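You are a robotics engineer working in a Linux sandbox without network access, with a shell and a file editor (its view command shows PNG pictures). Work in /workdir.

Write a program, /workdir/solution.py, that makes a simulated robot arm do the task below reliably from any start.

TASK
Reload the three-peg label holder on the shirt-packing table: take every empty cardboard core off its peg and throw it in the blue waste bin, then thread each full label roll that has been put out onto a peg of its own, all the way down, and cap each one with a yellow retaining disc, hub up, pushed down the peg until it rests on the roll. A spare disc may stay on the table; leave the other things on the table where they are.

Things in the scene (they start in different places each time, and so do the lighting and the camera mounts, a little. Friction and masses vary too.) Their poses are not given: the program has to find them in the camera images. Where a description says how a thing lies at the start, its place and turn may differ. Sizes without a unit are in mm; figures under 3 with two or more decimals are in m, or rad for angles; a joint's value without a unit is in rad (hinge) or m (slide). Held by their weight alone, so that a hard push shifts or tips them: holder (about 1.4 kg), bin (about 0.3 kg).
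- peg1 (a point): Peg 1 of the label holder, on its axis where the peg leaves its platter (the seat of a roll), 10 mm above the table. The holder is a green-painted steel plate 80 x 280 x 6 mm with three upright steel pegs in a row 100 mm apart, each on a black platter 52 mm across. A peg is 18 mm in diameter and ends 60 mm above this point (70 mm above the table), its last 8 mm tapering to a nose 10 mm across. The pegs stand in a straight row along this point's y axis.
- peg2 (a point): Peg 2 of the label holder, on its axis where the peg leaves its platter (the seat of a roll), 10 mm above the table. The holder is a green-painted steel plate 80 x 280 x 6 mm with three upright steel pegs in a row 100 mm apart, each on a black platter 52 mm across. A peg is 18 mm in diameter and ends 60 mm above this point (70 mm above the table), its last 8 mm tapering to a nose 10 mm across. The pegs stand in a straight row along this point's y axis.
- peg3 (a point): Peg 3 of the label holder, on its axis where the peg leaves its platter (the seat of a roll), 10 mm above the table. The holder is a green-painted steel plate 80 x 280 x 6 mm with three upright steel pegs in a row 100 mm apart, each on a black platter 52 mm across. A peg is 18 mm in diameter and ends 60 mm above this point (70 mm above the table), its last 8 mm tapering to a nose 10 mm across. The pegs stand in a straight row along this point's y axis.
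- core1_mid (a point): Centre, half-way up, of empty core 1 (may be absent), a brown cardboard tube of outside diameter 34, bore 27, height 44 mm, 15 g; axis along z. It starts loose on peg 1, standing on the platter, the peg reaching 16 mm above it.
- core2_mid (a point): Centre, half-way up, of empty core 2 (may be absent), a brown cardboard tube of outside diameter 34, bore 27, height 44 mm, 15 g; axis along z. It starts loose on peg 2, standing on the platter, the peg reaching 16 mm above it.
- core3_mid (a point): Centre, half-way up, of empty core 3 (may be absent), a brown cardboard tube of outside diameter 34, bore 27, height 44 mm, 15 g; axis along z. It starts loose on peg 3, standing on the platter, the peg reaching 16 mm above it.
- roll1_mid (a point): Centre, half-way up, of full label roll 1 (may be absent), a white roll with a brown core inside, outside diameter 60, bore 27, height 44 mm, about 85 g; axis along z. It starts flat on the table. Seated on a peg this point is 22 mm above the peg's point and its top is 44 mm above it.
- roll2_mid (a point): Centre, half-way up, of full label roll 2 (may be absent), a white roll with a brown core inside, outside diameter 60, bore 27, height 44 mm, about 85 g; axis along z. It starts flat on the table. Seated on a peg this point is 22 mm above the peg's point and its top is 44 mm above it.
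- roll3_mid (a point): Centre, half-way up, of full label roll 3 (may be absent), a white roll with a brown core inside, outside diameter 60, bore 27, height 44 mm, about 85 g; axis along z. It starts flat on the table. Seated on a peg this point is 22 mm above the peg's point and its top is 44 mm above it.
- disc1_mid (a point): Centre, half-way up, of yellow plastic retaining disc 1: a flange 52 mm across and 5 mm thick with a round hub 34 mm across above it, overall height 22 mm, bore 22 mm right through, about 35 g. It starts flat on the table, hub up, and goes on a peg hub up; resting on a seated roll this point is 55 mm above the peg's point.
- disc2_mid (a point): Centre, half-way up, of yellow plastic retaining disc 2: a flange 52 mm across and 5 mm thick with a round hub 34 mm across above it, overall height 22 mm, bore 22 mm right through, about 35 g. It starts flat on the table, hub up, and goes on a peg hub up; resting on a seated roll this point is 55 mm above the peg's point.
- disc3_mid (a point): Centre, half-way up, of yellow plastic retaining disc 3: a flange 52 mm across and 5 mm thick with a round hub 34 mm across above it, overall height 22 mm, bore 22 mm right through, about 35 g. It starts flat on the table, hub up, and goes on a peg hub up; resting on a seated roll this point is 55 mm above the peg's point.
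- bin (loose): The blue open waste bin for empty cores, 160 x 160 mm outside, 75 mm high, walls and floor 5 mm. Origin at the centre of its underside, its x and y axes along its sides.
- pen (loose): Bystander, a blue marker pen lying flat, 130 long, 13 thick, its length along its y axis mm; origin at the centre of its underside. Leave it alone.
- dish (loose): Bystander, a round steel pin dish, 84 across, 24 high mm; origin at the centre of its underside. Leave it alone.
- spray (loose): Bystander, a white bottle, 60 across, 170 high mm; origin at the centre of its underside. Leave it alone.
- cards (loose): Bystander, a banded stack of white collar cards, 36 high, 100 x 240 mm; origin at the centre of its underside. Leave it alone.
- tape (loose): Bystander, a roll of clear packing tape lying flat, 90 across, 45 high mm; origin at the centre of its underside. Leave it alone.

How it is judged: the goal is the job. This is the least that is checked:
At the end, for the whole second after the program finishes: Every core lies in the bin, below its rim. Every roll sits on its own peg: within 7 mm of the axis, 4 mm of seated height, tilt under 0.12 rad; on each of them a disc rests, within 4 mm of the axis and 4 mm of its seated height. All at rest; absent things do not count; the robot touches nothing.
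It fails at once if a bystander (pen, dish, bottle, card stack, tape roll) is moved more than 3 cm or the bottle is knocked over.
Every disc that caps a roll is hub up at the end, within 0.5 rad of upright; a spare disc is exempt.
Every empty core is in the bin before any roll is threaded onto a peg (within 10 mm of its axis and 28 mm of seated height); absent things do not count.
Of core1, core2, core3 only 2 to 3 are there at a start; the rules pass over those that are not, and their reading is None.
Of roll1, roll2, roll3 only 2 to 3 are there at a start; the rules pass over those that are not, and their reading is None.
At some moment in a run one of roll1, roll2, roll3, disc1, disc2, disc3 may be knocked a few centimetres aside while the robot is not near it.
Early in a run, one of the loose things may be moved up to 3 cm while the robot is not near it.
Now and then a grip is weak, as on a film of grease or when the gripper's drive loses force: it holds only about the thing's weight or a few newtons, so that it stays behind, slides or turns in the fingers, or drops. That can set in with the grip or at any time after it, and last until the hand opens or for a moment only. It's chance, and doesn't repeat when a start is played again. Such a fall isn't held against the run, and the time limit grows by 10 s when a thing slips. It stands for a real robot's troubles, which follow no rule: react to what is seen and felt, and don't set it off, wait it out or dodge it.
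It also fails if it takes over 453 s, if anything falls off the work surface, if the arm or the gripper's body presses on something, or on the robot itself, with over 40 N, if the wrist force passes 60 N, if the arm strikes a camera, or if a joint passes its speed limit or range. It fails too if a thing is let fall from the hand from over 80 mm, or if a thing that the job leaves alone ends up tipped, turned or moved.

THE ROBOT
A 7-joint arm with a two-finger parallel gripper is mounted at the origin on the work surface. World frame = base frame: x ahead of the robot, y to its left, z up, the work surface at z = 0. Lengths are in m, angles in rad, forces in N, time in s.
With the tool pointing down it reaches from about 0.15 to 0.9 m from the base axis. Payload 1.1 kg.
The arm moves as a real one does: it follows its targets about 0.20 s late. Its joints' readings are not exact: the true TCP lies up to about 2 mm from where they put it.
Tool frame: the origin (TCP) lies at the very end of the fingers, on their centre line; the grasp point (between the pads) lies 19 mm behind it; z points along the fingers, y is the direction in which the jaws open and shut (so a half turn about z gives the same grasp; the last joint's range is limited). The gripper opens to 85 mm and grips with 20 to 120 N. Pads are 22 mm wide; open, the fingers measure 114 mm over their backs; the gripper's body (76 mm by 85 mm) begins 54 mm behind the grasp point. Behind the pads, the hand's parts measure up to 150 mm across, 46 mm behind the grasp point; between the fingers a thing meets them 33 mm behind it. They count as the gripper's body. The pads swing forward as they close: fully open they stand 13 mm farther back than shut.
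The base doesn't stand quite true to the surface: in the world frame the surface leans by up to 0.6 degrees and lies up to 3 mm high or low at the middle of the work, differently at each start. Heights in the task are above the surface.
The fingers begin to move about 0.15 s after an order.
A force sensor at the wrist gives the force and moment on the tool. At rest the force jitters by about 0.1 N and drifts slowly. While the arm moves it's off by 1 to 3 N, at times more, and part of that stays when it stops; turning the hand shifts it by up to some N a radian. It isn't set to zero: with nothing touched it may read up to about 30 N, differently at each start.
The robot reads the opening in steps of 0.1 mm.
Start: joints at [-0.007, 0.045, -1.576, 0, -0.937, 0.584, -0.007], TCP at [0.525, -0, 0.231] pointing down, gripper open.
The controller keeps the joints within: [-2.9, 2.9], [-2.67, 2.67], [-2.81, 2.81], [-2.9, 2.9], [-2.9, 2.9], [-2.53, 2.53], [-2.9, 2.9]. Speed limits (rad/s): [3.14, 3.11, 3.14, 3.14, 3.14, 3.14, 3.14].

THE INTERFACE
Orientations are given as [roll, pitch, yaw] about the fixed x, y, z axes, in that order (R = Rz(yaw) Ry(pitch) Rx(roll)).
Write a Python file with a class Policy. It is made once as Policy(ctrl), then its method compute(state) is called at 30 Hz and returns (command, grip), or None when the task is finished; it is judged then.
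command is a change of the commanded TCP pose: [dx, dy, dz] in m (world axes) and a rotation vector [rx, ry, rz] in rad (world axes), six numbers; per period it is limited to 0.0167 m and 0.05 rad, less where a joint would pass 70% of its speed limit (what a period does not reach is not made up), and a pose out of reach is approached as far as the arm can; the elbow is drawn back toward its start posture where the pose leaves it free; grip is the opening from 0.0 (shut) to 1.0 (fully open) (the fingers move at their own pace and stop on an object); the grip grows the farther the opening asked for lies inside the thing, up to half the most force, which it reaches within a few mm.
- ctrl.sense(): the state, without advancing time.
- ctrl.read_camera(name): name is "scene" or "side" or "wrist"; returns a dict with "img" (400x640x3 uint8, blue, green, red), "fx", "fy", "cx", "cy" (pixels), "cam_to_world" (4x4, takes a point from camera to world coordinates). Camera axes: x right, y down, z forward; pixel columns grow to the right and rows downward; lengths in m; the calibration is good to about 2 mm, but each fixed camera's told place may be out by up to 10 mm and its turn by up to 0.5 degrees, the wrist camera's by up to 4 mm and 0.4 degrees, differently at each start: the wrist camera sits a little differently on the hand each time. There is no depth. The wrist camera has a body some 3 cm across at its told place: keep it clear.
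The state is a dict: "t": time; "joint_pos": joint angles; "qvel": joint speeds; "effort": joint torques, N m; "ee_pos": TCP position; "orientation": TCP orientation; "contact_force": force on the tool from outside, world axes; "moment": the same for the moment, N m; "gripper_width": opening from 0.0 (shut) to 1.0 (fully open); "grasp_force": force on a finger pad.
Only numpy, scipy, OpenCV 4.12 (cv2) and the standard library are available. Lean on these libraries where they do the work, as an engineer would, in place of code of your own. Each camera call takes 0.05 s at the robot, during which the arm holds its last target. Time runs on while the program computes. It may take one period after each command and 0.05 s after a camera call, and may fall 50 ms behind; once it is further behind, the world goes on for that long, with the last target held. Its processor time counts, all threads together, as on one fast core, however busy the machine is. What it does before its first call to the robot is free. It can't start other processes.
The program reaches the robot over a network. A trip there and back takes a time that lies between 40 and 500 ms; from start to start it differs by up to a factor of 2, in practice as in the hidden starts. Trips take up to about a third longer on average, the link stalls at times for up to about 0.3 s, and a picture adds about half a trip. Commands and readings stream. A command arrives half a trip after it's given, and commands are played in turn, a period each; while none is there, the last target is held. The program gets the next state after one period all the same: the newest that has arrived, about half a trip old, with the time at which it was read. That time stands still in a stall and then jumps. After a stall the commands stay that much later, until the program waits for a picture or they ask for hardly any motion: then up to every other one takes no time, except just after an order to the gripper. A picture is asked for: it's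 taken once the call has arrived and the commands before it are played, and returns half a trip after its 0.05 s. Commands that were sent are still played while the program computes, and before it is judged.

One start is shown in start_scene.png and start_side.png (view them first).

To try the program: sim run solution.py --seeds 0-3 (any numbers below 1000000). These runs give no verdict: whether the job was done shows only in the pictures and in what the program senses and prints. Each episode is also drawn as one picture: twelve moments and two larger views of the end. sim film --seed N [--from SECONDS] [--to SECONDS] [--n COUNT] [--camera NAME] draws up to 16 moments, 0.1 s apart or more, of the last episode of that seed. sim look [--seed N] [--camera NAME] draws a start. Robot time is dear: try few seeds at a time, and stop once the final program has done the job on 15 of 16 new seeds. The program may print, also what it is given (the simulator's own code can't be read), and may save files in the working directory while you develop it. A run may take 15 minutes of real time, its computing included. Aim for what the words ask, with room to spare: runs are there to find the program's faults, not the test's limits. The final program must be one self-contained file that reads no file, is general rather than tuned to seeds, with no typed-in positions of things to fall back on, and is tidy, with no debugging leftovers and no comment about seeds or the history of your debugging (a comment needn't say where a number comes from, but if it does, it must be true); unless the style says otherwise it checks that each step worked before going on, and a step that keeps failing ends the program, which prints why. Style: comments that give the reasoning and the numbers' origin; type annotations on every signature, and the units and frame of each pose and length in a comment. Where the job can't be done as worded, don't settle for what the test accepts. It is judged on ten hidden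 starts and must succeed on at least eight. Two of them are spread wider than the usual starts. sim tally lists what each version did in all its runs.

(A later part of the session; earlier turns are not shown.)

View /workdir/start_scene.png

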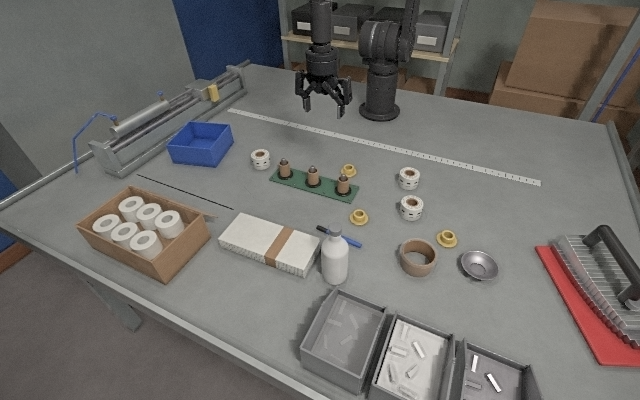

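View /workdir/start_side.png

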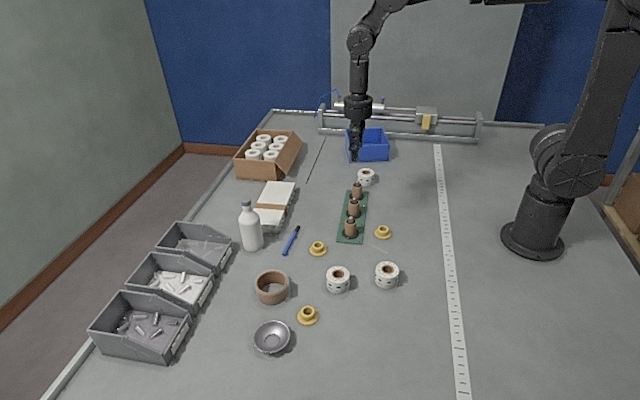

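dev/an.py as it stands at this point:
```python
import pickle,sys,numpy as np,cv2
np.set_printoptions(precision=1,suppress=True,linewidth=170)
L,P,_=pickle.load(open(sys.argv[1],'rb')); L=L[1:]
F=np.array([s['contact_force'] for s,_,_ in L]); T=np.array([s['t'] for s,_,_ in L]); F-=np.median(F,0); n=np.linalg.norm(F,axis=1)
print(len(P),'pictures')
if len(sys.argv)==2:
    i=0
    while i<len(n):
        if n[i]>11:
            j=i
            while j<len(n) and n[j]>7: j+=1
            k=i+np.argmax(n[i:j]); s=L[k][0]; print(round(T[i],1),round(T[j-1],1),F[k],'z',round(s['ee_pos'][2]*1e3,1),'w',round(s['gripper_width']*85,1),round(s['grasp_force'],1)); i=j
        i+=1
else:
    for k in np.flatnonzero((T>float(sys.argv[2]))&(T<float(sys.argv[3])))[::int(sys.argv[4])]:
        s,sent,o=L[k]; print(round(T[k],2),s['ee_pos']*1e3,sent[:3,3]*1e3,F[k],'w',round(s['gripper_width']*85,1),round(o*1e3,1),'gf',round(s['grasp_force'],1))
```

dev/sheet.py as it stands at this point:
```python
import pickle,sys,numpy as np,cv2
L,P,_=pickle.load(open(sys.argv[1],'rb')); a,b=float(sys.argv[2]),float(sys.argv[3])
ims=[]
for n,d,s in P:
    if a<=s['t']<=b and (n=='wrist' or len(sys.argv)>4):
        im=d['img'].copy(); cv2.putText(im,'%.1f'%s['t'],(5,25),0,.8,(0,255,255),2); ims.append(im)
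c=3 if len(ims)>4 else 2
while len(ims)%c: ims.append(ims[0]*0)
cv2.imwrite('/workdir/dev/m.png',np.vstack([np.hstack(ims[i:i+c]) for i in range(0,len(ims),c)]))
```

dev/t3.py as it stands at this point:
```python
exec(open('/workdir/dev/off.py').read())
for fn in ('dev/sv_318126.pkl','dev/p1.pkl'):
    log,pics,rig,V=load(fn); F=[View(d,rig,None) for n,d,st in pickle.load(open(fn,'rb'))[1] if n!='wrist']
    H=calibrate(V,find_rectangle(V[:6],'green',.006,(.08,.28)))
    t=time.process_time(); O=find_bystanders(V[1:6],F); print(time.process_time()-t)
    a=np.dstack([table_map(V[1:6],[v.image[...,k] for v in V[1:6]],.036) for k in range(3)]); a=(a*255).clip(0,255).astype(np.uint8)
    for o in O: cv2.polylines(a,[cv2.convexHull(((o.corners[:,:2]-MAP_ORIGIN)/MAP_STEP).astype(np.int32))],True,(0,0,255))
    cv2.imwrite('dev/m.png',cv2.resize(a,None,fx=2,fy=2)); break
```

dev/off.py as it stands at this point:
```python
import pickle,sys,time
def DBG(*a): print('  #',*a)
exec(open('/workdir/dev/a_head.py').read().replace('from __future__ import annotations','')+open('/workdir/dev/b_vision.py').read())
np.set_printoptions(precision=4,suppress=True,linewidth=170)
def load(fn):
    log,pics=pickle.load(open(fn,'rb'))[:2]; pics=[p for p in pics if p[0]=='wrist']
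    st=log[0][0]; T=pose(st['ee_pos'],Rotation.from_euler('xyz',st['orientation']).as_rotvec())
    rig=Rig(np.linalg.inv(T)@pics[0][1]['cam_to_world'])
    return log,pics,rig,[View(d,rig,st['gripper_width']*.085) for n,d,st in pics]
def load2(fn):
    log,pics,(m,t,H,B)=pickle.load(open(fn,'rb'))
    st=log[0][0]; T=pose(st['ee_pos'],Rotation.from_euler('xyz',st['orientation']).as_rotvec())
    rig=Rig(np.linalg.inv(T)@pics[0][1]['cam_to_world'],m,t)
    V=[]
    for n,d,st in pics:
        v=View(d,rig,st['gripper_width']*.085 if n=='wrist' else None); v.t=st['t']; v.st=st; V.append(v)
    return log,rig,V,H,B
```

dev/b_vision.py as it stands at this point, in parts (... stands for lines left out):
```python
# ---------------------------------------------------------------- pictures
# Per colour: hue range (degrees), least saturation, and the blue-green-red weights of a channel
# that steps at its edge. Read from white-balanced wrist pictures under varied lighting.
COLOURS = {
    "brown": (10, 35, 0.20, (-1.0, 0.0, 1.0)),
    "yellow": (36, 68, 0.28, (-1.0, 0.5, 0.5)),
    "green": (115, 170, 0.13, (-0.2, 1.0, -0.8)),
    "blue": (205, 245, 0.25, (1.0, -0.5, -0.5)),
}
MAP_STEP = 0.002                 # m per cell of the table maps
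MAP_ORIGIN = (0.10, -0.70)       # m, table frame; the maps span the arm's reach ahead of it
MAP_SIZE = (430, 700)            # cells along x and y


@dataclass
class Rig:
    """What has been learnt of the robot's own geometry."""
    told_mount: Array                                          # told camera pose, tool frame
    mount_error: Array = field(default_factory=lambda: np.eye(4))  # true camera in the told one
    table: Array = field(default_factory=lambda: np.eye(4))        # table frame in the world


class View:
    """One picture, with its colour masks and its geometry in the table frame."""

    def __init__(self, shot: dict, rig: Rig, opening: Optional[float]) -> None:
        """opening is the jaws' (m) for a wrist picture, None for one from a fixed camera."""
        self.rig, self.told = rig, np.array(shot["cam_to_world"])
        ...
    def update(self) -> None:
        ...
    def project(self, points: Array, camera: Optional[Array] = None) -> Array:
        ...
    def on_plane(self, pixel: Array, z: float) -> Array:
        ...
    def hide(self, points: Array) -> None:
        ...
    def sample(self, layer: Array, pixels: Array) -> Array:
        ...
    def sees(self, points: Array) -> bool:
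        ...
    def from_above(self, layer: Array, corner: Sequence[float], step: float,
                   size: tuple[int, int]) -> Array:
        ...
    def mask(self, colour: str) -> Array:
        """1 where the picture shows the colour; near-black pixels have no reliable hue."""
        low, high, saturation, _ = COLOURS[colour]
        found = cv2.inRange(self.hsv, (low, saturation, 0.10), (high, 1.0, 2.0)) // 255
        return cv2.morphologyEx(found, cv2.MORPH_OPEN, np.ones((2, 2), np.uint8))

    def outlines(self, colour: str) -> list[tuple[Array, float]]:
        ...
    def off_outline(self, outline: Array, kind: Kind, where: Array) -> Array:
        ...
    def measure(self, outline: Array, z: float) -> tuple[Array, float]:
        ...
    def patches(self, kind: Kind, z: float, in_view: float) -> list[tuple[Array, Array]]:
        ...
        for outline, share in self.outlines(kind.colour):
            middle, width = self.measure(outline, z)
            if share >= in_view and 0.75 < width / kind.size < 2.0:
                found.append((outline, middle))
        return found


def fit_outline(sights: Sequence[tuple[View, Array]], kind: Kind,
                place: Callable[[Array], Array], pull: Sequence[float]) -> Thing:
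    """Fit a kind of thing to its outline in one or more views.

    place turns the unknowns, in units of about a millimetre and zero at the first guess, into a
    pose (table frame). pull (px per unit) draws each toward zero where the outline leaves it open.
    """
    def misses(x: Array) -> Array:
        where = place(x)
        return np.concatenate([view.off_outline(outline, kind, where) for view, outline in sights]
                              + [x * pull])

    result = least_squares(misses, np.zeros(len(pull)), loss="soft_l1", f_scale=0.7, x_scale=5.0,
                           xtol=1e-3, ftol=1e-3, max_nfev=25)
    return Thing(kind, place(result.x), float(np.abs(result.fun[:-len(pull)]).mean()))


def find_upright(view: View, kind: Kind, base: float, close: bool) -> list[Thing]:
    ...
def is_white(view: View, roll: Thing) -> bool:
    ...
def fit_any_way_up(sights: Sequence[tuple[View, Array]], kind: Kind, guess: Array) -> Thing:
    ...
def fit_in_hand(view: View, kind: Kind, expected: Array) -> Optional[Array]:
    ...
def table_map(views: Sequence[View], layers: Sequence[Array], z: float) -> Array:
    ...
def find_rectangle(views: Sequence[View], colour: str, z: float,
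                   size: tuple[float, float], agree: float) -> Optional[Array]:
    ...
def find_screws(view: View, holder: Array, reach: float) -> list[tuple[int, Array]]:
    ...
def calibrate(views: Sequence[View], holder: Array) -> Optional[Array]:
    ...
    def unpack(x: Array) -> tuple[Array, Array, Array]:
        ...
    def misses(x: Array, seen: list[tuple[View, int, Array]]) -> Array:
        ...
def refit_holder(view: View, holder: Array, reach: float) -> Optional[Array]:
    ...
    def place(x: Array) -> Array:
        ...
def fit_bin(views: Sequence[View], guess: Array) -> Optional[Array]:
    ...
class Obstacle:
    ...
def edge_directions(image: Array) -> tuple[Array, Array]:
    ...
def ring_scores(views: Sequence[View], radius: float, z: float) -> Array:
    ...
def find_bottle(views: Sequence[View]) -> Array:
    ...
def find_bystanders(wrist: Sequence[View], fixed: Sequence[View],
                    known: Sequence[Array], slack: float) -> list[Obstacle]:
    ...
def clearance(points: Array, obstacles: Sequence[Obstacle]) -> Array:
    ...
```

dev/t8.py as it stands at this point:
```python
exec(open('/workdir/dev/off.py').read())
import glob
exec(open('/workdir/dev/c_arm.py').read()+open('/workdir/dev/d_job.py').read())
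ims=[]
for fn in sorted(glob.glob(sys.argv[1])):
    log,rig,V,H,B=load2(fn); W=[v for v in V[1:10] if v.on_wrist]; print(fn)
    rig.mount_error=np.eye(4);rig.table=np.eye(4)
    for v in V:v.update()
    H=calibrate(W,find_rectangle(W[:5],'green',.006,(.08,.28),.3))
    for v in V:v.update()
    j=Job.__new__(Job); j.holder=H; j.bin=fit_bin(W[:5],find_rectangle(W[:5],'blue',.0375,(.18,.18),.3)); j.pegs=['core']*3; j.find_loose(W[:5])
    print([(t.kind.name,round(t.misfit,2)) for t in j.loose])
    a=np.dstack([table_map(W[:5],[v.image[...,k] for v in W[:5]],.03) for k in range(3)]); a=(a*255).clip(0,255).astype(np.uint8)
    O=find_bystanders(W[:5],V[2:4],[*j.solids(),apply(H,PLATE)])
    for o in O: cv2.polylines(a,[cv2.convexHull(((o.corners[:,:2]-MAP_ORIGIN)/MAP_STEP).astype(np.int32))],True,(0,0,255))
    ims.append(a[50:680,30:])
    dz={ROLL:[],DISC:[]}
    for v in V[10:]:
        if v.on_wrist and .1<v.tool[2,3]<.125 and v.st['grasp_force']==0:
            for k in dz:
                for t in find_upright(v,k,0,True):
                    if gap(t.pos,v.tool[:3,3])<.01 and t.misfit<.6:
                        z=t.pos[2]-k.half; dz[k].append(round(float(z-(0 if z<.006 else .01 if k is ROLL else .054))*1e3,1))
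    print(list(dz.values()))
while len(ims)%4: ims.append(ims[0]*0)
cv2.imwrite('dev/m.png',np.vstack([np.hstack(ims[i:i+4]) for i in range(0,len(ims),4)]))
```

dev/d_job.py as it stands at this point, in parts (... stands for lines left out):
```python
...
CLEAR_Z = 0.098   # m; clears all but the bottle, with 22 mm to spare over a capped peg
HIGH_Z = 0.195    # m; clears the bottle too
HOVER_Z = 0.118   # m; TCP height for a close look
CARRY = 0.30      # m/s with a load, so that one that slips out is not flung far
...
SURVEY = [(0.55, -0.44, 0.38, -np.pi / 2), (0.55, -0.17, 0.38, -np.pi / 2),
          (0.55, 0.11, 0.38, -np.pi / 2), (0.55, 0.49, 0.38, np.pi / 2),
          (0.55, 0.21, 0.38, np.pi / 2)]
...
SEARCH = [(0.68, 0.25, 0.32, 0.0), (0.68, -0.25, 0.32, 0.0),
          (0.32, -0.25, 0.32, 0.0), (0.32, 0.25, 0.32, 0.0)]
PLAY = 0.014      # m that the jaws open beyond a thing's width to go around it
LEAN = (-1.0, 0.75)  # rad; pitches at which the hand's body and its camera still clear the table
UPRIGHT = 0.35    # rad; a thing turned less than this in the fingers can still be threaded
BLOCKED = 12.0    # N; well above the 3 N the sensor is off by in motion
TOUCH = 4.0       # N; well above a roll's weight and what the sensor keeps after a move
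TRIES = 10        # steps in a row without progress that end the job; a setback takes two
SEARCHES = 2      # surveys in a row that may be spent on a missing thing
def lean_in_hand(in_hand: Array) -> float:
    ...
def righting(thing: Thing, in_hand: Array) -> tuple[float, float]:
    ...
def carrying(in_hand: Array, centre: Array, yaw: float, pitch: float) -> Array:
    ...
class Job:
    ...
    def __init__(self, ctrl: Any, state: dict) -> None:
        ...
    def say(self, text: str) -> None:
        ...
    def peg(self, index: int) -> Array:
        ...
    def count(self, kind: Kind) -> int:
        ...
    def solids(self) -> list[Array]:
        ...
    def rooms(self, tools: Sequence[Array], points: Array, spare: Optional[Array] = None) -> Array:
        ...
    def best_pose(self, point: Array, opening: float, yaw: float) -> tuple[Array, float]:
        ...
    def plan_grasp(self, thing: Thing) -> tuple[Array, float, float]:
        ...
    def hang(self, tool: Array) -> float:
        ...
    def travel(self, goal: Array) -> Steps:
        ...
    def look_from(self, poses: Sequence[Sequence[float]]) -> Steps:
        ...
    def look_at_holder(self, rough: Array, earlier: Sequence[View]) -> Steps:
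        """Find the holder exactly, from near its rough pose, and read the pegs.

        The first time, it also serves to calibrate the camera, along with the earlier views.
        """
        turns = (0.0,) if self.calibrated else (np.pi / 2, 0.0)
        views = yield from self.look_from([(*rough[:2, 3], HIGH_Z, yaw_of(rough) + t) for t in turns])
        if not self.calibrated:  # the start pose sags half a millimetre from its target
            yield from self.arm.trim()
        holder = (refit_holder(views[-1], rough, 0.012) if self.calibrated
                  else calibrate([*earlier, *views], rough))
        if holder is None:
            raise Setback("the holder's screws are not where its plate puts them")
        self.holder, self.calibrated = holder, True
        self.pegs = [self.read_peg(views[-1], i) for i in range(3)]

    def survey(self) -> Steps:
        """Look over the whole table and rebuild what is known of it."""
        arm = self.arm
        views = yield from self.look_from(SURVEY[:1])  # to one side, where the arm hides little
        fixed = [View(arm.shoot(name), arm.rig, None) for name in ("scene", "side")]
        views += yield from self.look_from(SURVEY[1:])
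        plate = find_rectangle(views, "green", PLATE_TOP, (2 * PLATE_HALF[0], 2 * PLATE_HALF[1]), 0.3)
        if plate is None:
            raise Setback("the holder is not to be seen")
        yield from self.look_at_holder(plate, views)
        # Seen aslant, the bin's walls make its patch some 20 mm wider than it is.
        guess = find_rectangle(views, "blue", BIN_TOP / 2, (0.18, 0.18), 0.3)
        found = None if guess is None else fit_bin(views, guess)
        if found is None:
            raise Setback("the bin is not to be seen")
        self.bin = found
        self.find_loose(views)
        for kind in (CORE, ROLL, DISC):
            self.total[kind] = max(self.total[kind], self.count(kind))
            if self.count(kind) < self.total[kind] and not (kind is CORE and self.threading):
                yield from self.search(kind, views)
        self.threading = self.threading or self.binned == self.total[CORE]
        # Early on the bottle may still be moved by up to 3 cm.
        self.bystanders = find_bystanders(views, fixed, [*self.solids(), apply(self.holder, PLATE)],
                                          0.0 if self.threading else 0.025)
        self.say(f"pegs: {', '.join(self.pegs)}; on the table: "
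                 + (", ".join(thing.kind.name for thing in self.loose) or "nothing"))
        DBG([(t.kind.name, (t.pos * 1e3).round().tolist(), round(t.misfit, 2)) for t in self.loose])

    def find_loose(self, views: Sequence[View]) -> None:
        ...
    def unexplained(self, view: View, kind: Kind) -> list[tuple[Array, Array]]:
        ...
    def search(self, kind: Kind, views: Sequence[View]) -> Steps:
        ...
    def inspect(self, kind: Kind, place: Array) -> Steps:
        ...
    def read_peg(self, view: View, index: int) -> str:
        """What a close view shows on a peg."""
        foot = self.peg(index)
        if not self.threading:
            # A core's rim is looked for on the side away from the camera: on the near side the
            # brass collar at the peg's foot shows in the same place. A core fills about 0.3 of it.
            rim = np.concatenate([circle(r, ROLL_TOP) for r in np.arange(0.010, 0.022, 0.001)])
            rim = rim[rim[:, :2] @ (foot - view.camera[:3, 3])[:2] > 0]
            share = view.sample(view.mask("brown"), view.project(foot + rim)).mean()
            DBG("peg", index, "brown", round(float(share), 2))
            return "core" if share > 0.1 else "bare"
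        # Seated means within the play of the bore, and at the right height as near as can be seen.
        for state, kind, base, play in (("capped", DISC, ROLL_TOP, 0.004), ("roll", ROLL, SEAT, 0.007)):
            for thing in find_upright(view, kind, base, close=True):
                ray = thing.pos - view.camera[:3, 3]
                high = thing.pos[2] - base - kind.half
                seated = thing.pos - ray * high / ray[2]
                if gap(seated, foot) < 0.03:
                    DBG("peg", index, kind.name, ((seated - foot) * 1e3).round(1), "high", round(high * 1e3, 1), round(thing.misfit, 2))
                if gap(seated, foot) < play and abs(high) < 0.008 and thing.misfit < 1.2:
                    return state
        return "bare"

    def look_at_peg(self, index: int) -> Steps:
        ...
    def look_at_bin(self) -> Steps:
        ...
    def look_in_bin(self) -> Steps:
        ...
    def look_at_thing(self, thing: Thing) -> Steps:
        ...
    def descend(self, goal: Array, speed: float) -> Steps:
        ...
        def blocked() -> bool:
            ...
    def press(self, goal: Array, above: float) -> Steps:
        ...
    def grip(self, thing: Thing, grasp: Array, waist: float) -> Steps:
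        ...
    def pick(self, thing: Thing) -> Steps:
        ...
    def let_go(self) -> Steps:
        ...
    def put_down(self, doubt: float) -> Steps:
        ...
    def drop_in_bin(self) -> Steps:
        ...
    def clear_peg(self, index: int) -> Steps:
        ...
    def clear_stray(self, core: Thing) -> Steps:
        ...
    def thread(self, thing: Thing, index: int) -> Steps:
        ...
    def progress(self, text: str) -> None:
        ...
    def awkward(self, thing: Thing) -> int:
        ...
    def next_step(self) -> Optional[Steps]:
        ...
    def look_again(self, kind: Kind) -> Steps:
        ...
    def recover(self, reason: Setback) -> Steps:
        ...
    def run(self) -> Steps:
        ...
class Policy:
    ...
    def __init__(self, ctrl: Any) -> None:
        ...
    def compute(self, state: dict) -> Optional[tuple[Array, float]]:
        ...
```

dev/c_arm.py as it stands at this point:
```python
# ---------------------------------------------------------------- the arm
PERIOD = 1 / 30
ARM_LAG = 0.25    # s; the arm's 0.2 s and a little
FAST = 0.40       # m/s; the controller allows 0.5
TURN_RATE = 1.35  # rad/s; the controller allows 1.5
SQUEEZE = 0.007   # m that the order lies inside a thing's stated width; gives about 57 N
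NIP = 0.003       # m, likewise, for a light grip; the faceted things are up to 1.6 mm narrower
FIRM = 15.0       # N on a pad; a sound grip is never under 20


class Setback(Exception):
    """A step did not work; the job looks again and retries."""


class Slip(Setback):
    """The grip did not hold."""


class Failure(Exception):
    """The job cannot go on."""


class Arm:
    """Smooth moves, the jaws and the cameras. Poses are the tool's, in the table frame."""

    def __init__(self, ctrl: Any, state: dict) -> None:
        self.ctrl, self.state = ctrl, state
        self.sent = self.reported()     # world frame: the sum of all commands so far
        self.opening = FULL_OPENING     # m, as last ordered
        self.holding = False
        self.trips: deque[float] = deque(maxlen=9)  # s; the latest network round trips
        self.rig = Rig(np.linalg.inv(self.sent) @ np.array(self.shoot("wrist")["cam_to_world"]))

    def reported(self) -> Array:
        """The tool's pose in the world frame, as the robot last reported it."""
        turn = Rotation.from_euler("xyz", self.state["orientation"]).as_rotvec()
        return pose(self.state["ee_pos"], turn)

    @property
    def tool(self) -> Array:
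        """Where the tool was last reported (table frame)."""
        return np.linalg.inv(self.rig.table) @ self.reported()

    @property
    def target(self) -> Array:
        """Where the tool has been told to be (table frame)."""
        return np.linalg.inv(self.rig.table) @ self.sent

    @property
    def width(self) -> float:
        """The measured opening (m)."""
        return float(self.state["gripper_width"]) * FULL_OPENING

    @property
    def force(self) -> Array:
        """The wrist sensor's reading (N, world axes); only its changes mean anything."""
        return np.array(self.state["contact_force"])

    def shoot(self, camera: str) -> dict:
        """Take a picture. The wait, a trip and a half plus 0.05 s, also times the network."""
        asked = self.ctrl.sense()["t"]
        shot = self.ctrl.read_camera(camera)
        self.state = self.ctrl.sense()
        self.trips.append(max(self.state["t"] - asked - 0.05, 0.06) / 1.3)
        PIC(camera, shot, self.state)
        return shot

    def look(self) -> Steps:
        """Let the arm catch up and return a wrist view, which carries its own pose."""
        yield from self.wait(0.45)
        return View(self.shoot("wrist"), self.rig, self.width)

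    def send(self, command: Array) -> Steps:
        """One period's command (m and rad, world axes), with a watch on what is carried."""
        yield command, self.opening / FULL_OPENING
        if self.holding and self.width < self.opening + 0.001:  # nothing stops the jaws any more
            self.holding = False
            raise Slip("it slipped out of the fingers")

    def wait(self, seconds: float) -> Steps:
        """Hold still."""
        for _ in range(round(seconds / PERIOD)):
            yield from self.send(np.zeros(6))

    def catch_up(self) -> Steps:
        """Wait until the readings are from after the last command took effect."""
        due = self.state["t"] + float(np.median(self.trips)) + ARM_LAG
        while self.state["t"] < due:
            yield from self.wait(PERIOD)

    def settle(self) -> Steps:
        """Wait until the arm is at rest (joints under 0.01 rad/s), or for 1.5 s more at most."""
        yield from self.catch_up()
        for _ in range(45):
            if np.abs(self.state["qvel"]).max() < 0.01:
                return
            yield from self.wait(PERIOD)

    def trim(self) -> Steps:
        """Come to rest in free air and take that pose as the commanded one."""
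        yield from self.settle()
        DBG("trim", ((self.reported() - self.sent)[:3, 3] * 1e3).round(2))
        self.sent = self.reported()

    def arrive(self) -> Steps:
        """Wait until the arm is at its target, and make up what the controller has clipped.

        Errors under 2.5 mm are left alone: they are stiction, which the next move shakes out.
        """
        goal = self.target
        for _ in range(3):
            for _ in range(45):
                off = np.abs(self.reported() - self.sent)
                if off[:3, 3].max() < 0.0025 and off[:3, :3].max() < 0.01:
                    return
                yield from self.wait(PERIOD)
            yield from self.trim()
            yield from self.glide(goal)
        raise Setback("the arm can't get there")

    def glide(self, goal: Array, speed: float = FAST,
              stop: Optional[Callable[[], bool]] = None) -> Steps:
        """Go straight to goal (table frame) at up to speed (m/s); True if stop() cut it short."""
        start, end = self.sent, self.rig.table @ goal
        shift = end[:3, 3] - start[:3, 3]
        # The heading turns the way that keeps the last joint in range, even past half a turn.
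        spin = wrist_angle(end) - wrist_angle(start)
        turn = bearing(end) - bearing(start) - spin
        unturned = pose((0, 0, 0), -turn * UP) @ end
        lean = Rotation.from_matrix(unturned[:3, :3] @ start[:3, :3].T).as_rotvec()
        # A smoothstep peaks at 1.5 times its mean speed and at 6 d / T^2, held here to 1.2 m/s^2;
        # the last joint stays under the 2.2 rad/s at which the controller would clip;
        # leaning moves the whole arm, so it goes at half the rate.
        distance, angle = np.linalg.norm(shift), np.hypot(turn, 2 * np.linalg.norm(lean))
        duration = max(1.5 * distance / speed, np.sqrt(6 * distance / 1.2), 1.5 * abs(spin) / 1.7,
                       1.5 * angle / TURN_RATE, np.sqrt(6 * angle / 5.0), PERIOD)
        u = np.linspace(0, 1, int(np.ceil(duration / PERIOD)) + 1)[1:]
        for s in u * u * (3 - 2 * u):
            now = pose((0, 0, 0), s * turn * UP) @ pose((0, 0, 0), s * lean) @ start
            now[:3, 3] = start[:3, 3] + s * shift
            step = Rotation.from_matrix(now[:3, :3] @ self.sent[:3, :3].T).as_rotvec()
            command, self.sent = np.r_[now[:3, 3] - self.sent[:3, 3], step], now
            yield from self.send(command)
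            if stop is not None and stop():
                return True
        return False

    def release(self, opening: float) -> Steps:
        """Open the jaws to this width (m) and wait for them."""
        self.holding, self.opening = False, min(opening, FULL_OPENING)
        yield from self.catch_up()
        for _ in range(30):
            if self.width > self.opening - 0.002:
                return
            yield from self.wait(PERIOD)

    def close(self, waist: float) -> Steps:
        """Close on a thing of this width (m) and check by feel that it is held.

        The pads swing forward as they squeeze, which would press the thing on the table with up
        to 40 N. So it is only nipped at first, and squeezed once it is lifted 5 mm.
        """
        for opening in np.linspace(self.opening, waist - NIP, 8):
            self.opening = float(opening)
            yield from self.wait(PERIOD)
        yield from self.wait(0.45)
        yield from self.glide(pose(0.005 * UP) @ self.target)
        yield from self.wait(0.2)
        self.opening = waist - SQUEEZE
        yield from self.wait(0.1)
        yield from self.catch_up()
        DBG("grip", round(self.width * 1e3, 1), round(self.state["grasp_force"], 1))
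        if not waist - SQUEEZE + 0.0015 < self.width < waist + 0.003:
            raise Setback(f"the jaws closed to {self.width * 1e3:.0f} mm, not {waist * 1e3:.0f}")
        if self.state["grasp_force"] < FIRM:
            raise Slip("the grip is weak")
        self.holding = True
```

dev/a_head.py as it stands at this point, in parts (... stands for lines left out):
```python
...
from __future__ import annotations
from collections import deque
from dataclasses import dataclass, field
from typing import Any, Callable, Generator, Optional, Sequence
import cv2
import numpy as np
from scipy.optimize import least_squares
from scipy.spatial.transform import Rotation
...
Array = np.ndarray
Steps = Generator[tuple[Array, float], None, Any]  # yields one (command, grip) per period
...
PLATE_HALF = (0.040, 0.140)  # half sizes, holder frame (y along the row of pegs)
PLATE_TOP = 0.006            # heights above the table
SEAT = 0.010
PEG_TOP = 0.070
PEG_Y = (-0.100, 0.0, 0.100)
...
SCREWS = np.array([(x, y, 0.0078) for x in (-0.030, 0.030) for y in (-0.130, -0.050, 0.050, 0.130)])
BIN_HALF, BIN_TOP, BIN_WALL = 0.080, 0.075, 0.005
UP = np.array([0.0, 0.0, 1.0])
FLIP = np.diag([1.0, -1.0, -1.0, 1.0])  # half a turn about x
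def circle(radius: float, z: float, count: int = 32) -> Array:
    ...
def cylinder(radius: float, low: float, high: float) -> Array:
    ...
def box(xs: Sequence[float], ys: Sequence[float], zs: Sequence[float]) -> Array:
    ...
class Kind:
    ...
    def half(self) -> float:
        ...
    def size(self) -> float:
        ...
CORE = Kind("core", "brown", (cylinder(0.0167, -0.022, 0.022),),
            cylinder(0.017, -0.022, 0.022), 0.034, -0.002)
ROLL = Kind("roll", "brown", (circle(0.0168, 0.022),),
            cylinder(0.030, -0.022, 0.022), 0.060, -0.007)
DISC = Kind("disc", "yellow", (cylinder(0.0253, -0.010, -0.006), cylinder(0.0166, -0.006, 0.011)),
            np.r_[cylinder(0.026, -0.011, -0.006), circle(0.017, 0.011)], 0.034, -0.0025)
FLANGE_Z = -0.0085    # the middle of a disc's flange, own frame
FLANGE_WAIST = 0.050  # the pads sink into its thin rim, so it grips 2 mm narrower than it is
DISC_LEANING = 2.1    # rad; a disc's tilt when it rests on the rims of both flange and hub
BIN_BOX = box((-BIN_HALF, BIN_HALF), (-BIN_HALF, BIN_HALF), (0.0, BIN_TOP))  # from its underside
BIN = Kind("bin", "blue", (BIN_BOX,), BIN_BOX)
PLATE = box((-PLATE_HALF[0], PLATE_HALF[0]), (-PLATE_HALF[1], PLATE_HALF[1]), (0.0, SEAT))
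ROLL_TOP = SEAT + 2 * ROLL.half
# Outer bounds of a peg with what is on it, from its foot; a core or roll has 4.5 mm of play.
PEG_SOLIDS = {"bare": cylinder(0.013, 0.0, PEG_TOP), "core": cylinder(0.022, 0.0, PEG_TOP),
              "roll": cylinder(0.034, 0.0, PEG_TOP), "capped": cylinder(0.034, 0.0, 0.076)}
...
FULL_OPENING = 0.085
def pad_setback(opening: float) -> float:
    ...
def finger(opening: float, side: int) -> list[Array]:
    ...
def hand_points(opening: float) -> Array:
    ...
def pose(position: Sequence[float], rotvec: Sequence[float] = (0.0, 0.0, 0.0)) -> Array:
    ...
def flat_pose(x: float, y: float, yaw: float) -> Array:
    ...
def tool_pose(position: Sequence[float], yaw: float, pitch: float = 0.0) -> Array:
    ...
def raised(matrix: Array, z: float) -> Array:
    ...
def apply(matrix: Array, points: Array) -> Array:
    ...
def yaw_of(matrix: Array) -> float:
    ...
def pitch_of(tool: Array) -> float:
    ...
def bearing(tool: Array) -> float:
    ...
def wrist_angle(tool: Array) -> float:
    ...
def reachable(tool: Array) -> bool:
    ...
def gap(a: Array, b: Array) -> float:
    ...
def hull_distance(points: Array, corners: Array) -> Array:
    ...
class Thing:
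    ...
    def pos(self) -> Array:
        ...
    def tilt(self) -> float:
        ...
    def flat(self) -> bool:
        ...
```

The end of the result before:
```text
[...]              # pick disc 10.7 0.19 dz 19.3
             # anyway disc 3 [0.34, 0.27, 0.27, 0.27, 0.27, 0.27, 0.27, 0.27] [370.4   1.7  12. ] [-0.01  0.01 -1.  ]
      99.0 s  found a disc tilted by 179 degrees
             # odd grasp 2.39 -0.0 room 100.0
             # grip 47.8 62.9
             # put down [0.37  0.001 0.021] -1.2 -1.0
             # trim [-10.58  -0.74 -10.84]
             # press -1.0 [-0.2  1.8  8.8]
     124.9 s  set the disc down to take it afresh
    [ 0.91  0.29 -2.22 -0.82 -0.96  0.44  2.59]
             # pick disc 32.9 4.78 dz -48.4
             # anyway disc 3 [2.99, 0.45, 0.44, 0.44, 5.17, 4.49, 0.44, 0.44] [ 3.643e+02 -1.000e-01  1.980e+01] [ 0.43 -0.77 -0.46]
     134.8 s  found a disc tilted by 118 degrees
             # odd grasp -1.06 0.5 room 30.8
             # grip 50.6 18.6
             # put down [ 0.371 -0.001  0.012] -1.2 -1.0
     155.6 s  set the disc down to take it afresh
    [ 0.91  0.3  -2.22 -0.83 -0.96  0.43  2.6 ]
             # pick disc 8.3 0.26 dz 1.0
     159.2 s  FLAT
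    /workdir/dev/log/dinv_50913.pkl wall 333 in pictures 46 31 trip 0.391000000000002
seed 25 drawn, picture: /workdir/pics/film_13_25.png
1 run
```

```bash
cd /workdir; grep brown dev/d1.txt | head -12; python3 dev/an.py dev/log/dinv_50913.pkl; python3 dev/sheet.py dev/log/d_11769.pkl 50 59; cp dev/m.png dev/z.png; python3 dev/sheet.py dev/log/d_80450.pkl 44 52; python3 -c "
import cv2,numpy as np
cv2.imwrite('dev/m.png',np.vstack([cv2.imread('dev/z.png'),cv2.imread('dev/m.png')]))"
```

View /workdir/dev/m.png

```text
             # peg 0 brown 0.35
             # peg 1 brown 0.46
             # peg 2 brown 0.36
             # peg 0 brown 0.43
             # peg 0 brown 0.36
             # peg 1 brown 0.46
             # peg 2 brown 0.36
             # peg 0 brown 0.0
             # peg 0 brown 0.35
             # peg 1 brown 0.46
             # peg 2 brown 0.36
             # peg 0 brown 0.0
31 pictures
30.1 30.6 [-0.1 -3.  11. ] z 15.0 w 31.8 35.7
57.1 57.8 [-1.5 -1.8 18.7] z 18.8 w 48.2 55.3
104.8 105.5 [-7.   0.4 37.7] z 15.2 w 48.4 52.2
139.8 140.3 [ 1.3 -5.2 22.1] z 19.0 w 48.4 58.4
```

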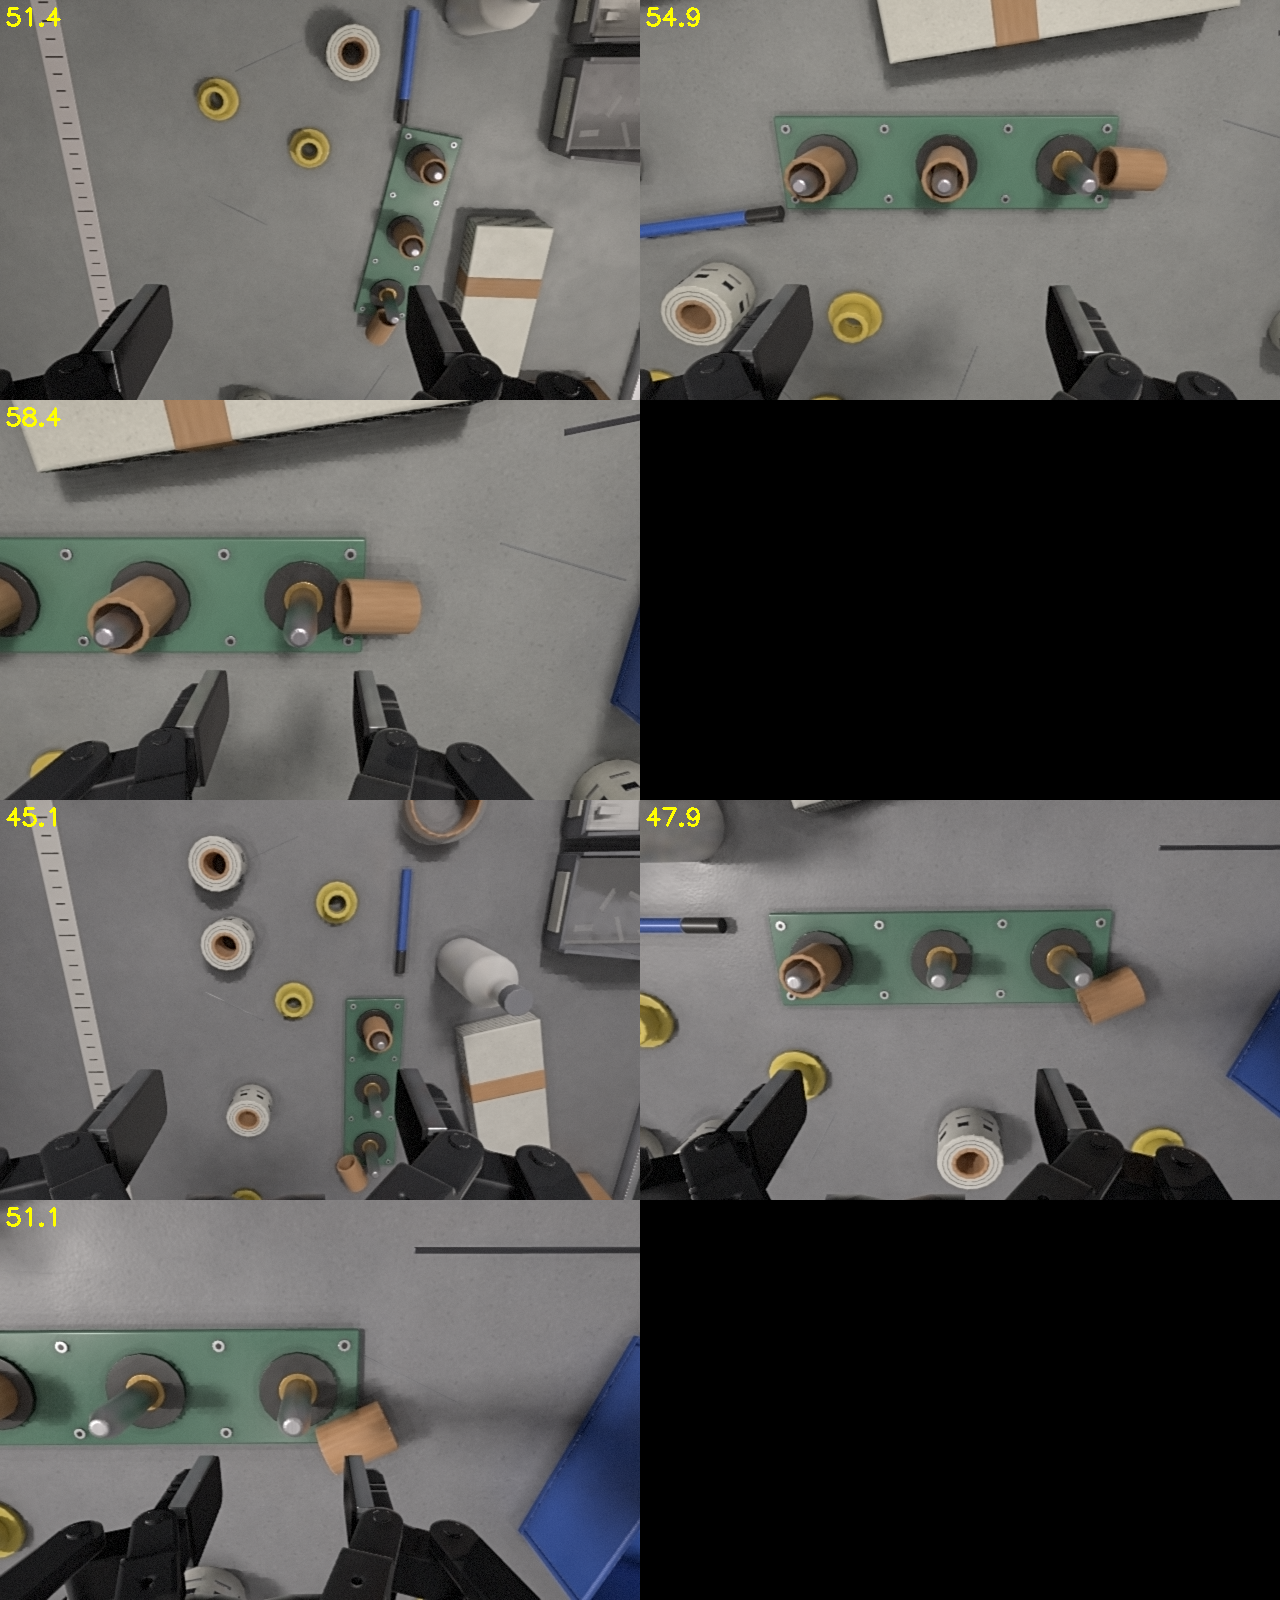

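```bash
cd /workdir; cat > dev/t9.py <<'E'
exec(open('/workdir/dev/off.py').read())
import glob
def DBG(*a): pass
for fn in sorted(glob.glob('dev/log/*')):
    log,rig,V,H,B=load2(fn); out=[]
    for v in V:
        if not v.on_wrist or v.t>66 or not .1<v.tool[2,3]<.21 or v.st['grasp_force']>0 or abs(yaw_of(v.tool))>1.2: continue
        for i in range(3):
            foot=apply(H,(0,PEG_Y[i],0))
            if gap(foot,v.tool[:3,3])>(.11 if v.tool[2,3]>.15 else .01): continue
            away=(foot-v.camera[:3,3])[:2]
            rim=np.concatenate([circle(r,ROLL_TOP) for r in np.arange(.010,.022,.001)]); rim=rim[rim[:,:2]@away>0]
            wall=np.concatenate([circle(.015,z) for z in np.arange(.016,.035,.003)]); wall=wall[wall[:,:2]@away<0]
            m=v.mask('brown'); out.append('%.2f/%.2f'%tuple(v.sample(m,v.project(foot+p)).mean() for p in (rim,wall)))
    print(fn[8:],' '.join(out))
E
python3 dev/t9.py
```

```text
a_25805.pkl 0.31/0.97 0.00/0.00 0.29/0.90 0.32/1.00 0.30/0.97 0.00/0.00 0.00/0.00 0.00/0.00
a_55145.pkl 0.36/1.00 0.00/0.02 0.30/1.00 0.35/1.00 0.36/1.00
b_01470.pkl 0.43/1.00 0.45/1.00 0.39/1.00 0.42/1.00 0.44/1.00 0.40/1.00
b_36657.pkl 0.43/1.00 0.50/1.00 0.41/1.00 0.44/1.00 0.47/1.00 0.44/1.00
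b_94981.pkl 0.34/1.00 0.33/0.89 0.32/0.56 0.35/1.00 0.43/1.00 0.51/0.95 0.36/0.92
cinvert_57460.pkl 0.35/1.00 0.00/0.00 0.28/0.58
clean_04061.pkl 0.40/1.00 0.40/0.88 0.32/0.52
croll_82608.pkl 0.24/0.54 0.16/0.30 0.21/0.42 0.31/0.57 0.27/0.79 0.27/0.90
d_11769.pkl 0.34/1.00 0.46/1.00 0.38/1.00 0.43/1.00 0.36/0.22 0.46/1.00 0.36/1.00 0.00/0.08
d_80450.pkl 0.39/1.00 0.00/0.00 0.35/1.00 0.43/1.00 0.26/0.00 0.00/0.00 0.37/1.00 0.09/0.00
dinv_50913.pkl 0.34/0.81 0.41/1.00 0.00/0.03
```

```bash
cd /workdir; cat > dev/t10.py <<'E'
exec(open('/workdir/dev/off.py').read())
import glob
def DBG(*a): pass
ims=[]
for fn in sorted(glob.glob('dev/log/*')):
    log,rig,V,H,B=load2(fn); v=[v for v in V[1:10] if v.on_wrist][6]
    P=[]
    for i in (0,2):
        foot=apply(H,(0,PEG_Y[i],0)); away=(foot-v.camera[:3,3])[:2]
        wall=np.concatenate([circle(.014,z) for z in np.arange(.02,.035,.003)]); P.append(foot+wall[wall[:,:2]@away<0])
    p=v.project(np.concatenate(P)).round().astype(int); h=v.hsv[p[:,1],p[:,0]]
    ys=np.concatenate([w.hsv[(w.hsv[...,1]>.4)&(w.hsv[...,0]>20)&(w.hsv[...,0]<70)&(w.hsv[...,2]>.25)][:,0] for w in V[4:8]])
    print(fn[8:],'H',np.percentile(h[:,0],[5,50,95]).round(),'S',np.percentile(h[:,1],[5,25,50]).round(2),'V',np.percentile(h[:,2],[5,50]).round(2),np.histogram(ys,np.arange(20,64,3))[0])
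    if 'croll' in fn or 'cinv' in fn:
        a=(v.image*255).clip(0,255).astype(np.uint8)[80:240,100:520]; m=cv2.cvtColor(v.mask('brown')*255,cv2.COLOR_GRAY2BGR)[80:240,100:520]
        ims.append(cv2.resize(np.hstack([a,m]),None,fx=2.2,fy=2.2))
cv2.imwrite('dev/m.png',np.vstack(ims))
E
python3 dev/t10.py
```

View /workdir/dev/m.png

```text
a_25805.pkl H [29. 31. 34.] S [0.31 0.35 0.39] V [0.29 0.33] [   10   246  1381 11483    88    42    19     2     0     0    28  2528  2772     0]
a_55145.pkl H [30. 31. 33.] S [0.34 0.37 0.39] V [0.31 0.36] [    0     0  1070 14491   153   110    28   182  3601  1637     0     0     0     0]
b_01470.pkl H [28. 29. 32.] S [0.37 0.39 0.45] V [0.25 0.28] [    0    68 14892  1308    17     0     0     0     0  4121  2954     0     0     0]
b_36657.pkl H [26. 28. 30.] S [0.34 0.38 0.42] V [0.27 0.31] [   64  3735 10825   375     0     0     0     0     0     0  1136  6776     0     0]
b_94981.pkl H [31. 32. 36.] S [0.31 0.36 0.39] V [0.24 0.45] [    0     0   206 12140   127     0   217  6393  1158     0     0     0     0     0]
cinvert_57460.pkl H [30. 32. 37.] S [0.33 0.36 0.39] V [0.27 0.53] [    0     0  1104 10281   102    11   123    57  4698  3101     0     0     0     0]
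clean_04061.pkl H [29. 30. 40.] S [0.33 0.36 0.38] V [0.24 0.44] [   0   34 7997  952   50    9   52 5837 1567    0    0    0    0    0]
croll_82608.pkl H [33. 35. 36.] S [0.31 0.35 0.38] V [0.3  0.34] [   0    0  128 1056 1147   55    0   35  540 6901  207    0    0    0]
d_11769.pkl H [27. 29. 32.] S [0.34 0.37 0.39] V [0.3 0.5] [   0  517 8316 1072  380    4    1   73 7059  368    0    0    0    0]
d_80450.pkl H [28. 29. 31.] S [0.36 0.39 0.42] V [0.33 0.4 ] [    2  1508 16114   909     2   128    17     1   295  6731     0     0     0     0]
dinv_50913.pkl H [26. 34. 37.] S [0.07 0.37 0.39] V [0.23 0.4 ] [    0     0  1198 11752   159   125   403  7379     0     0     0     0     0     0]
```

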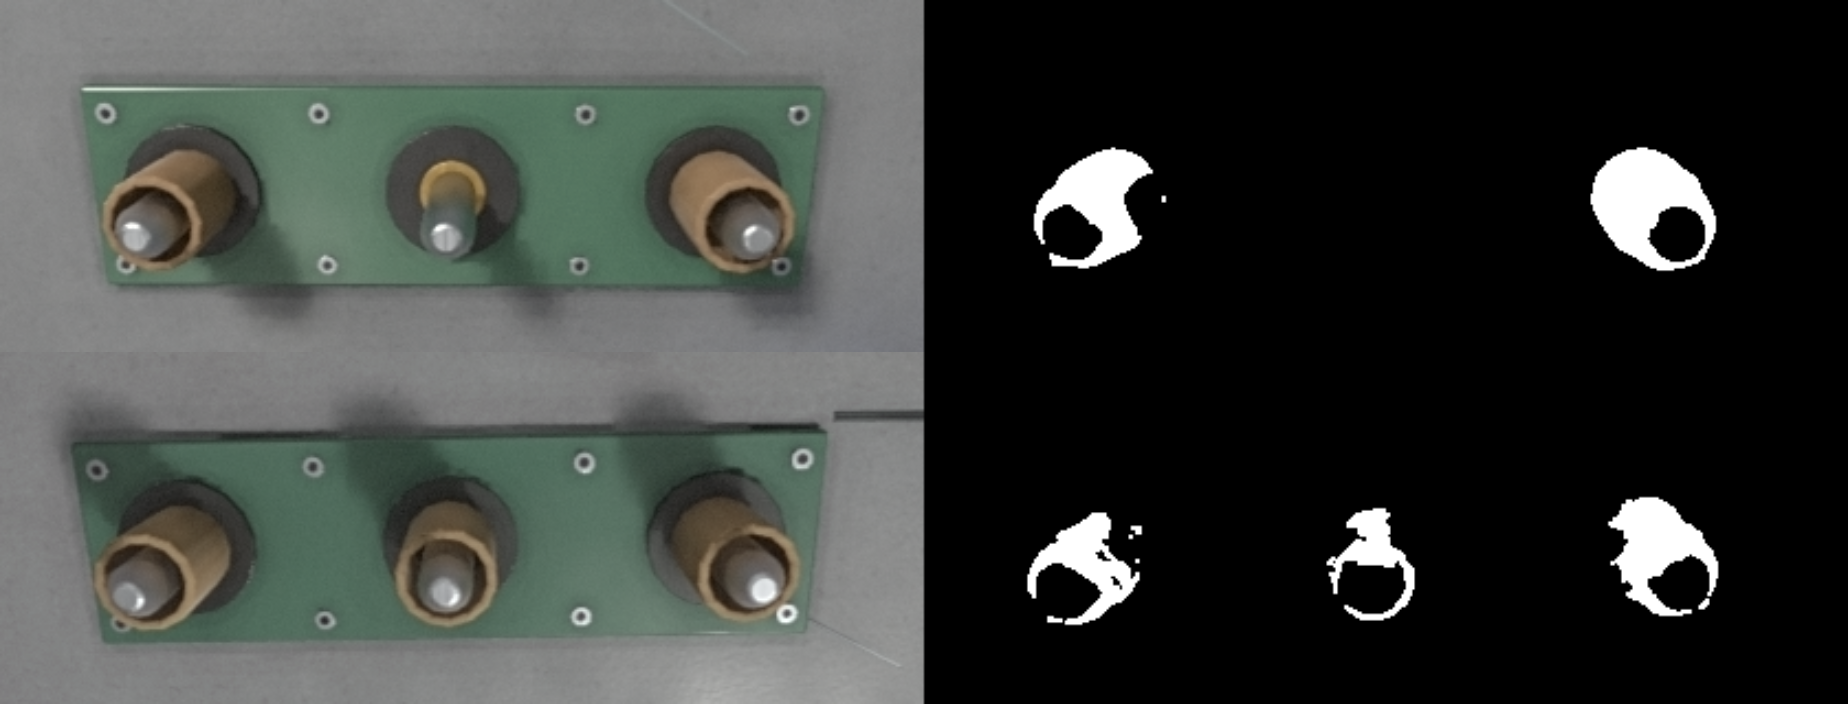

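```bash
cd /workdir; python3 - <<'E'
def rep(s,a,b):
    assert s.count(a)==1,(s.count(a),a); return s.replace(a,b)
s=open('dev/b_vision.py').read()
s=rep(s,'''under varied lighting.
COLOURS = {
    "brown": (10, 35, 0.20, (-1.0, 0.0, 1.0)),
    "yellow": (36, 68, 0.28, (-1.0, 0.5, 0.5)),''','''under varied lighting.
# Brown and yellow come within 5 degrees, so their border (None) is measured at each start.
COLOURS = {
    "brown": (10, None, 0.20, (-1.0, 0.0, 1.0)),
    "yellow": (None, 68, 0.28, (-1.0, 0.5, 0.5)),''')
s=rep(s,'''    """What has been learnt of the robot's own geometry."""''','''    """What has been learnt of the cameras and the table at this start."""''')
s=rep(s,'''# table frame in the world
''','''# table frame in the world
    hue_border: float = 38.0                                       # degrees; brown | yellow
''')
s=rep(s,'''        found = cv2.inRange(''','''        low, high = low or self.rig.hue_border, high or self.rig.hue_border
        found = cv2.inRange(''')
s=rep(s,'''def fit_outline(''','''def hue_border(views: Sequence[View]) -> float:
    """The hue (degrees) that parts brown from yellow, given views that show the discs.

    Cores have been seen at 26 to 36 degrees and discs at 41 to 55, each spread by about 3.
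    """
    hues = np.concatenate([view.hsv[cv2.inRange(view.hsv, (38, 0.4, 0.3), (68, 1.0, 2.0)) > 0, 0]
                           for view in views])
    return float(np.clip(np.median(hues) - 4.0, 35.0, 41.0)) if len(hues) else 38.0


def fit_outline(''')
open('dev/b_vision.py','w').write(s)
s=open('dev/d_job.py').read()
s=rep(s,'''        plate = find_rectangle(''','''        if not self.calibrated:
            arm.rig.hue_border = hue_border(views)
            DBG("hue", arm.rig.hue_border)
        plate = find_rectangle(''')
a=s.index("            # A core's rim is looked for"); b=s.index("        # Seated means")
s=s[:a]+'''            # A core shows its rim on the far side of the peg (about 0.35 of this band) and its
            # wall on the near side (nearly all). The peg's brass collar or a fallen core lying
            # behind it can give one of the two, but not both.
            away = (foot - view.camera[:3, 3])[:2]
            rim = np.concatenate([circle(r, ROLL_TOP) for r in np.arange(0.010, 0.022, 0.001)])
            wall = np.concatenate([circle(0.015, z) for z in np.arange(0.013, 0.026, 0.003)])
            far, near = (view.sample(view.mask("brown"), view.project(foot + band)).mean()
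                         for band in (rim[rim[:, :2] @ away > 0], wall[wall[:, :2] @ away < 0]))
            DBG("peg", index, "brown", round(float(far), 2), round(float(near), 2))
            return "core" if far > 0.1 and near > 0.4 else "bare"
'''+s[b:]
open('dev/d_job.py','w').write(s)
s=open('dev/c_arm.py').read()
s=rep(s,'''        # leaning moves the whole arm, so it goes at half the rate.
        distance, angle = np.linalg.norm(shift), np.hypot(turn, 2 * np.linalg.norm(lean))
        duration = max(1.5 * distance / speed, np.sqrt(6 * distance / 1.2), 1.5 * abs(spin) / 1.7,
                       1.5 * angle / TURN_RATE, np.sqrt(6 * angle / 5.0), PERIOD)''','''        # leaning moves the whole arm and that joint too, so it counts double.
        distance, leaning = np.linalg.norm(shift), 2 * np.linalg.norm(lean)
        angle = np.hypot(turn, leaning)
        duration = max(1.5 * distance / speed, np.sqrt(6 * distance / 1.2), np.sqrt(6 * angle / 5.0),
                       1.5 * angle / TURN_RATE, 1.5 * (abs(spin) + leaning) / 1.7, PERIOD)''')
open('dev/c_arm.py','w').write(s)
s=open('dev/a_head.py').read()
s=rep(s,"FLANGE_WAIST = 0.050  # the pads sink into its thin rim, so it grips 2 mm narrower than it is","FLANGE_WAIST = 0.051  # the pads sink into its thin rim, so it grips narrower than it is")
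open('dev/a_head.py','w').write(s)
s=open('dev/t9.py').read()
s=s.replace("out=[]","out=[]; rig.hue_border=hue_border([v for v in V[1:8] if v.on_wrist]); print(round(rig.hue_border,1),end=' ')").replace(".016,.035,.003",".013,.026,.003")
open('dev/t9.py','w').write(s)
E
python3 dev/t9.py
```

```text
41.0 a_25805.pkl 0.38/1.00 0.00/0.15 0.34/1.00 0.39/1.00 0.38/0.96 0.00/0.24 0.00/0.17 0.00/0.61
41.0 a_55145.pkl 0.44/1.00 0.00/0.54 0.37/1.00 0.40/1.00 0.41/1.00
41.0 b_01470.pkl 0.47/1.00 0.51/1.00 0.43/1.00 0.45/1.00 0.47/1.00 0.45/1.00
41.0 b_36657.pkl 0.43/1.00 0.52/1.00 0.44/1.00 0.46/1.00 0.48/1.00 0.46/1.00
39.5 b_94981.pkl 0.38/1.00 0.40/0.90 0.35/0.99 0.39/1.00 0.45/1.00 0.54/0.96 0.42/0.89
41.0 cinvert_57460.pkl 0.43/1.00 0.00/0.53 0.34/1.00
39.7 clean_04061.pkl 0.44/1.00 0.45/0.81 0.35/0.91
41.0 croll_82608.pkl 0.37/1.00 0.37/1.00 0.34/1.00 0.40/1.00 0.42/1.00 0.38/1.00
41.0 d_11769.pkl 0.41/1.00 0.49/1.00 0.41/1.00 0.45/1.00 0.38/0.51 0.49/1.00 0.41/1.00 0.00/0.44
41.0 d_80450.pkl 0.43/1.00 0.00/0.50 0.40/1.00 0.46/1.00 0.28/0.47 0.00/0.55 0.41/1.00 0.11/0.53
38.3 dinv_50913.pkl 0.38/1.00 0.44/1.00 0.00/0.75
```

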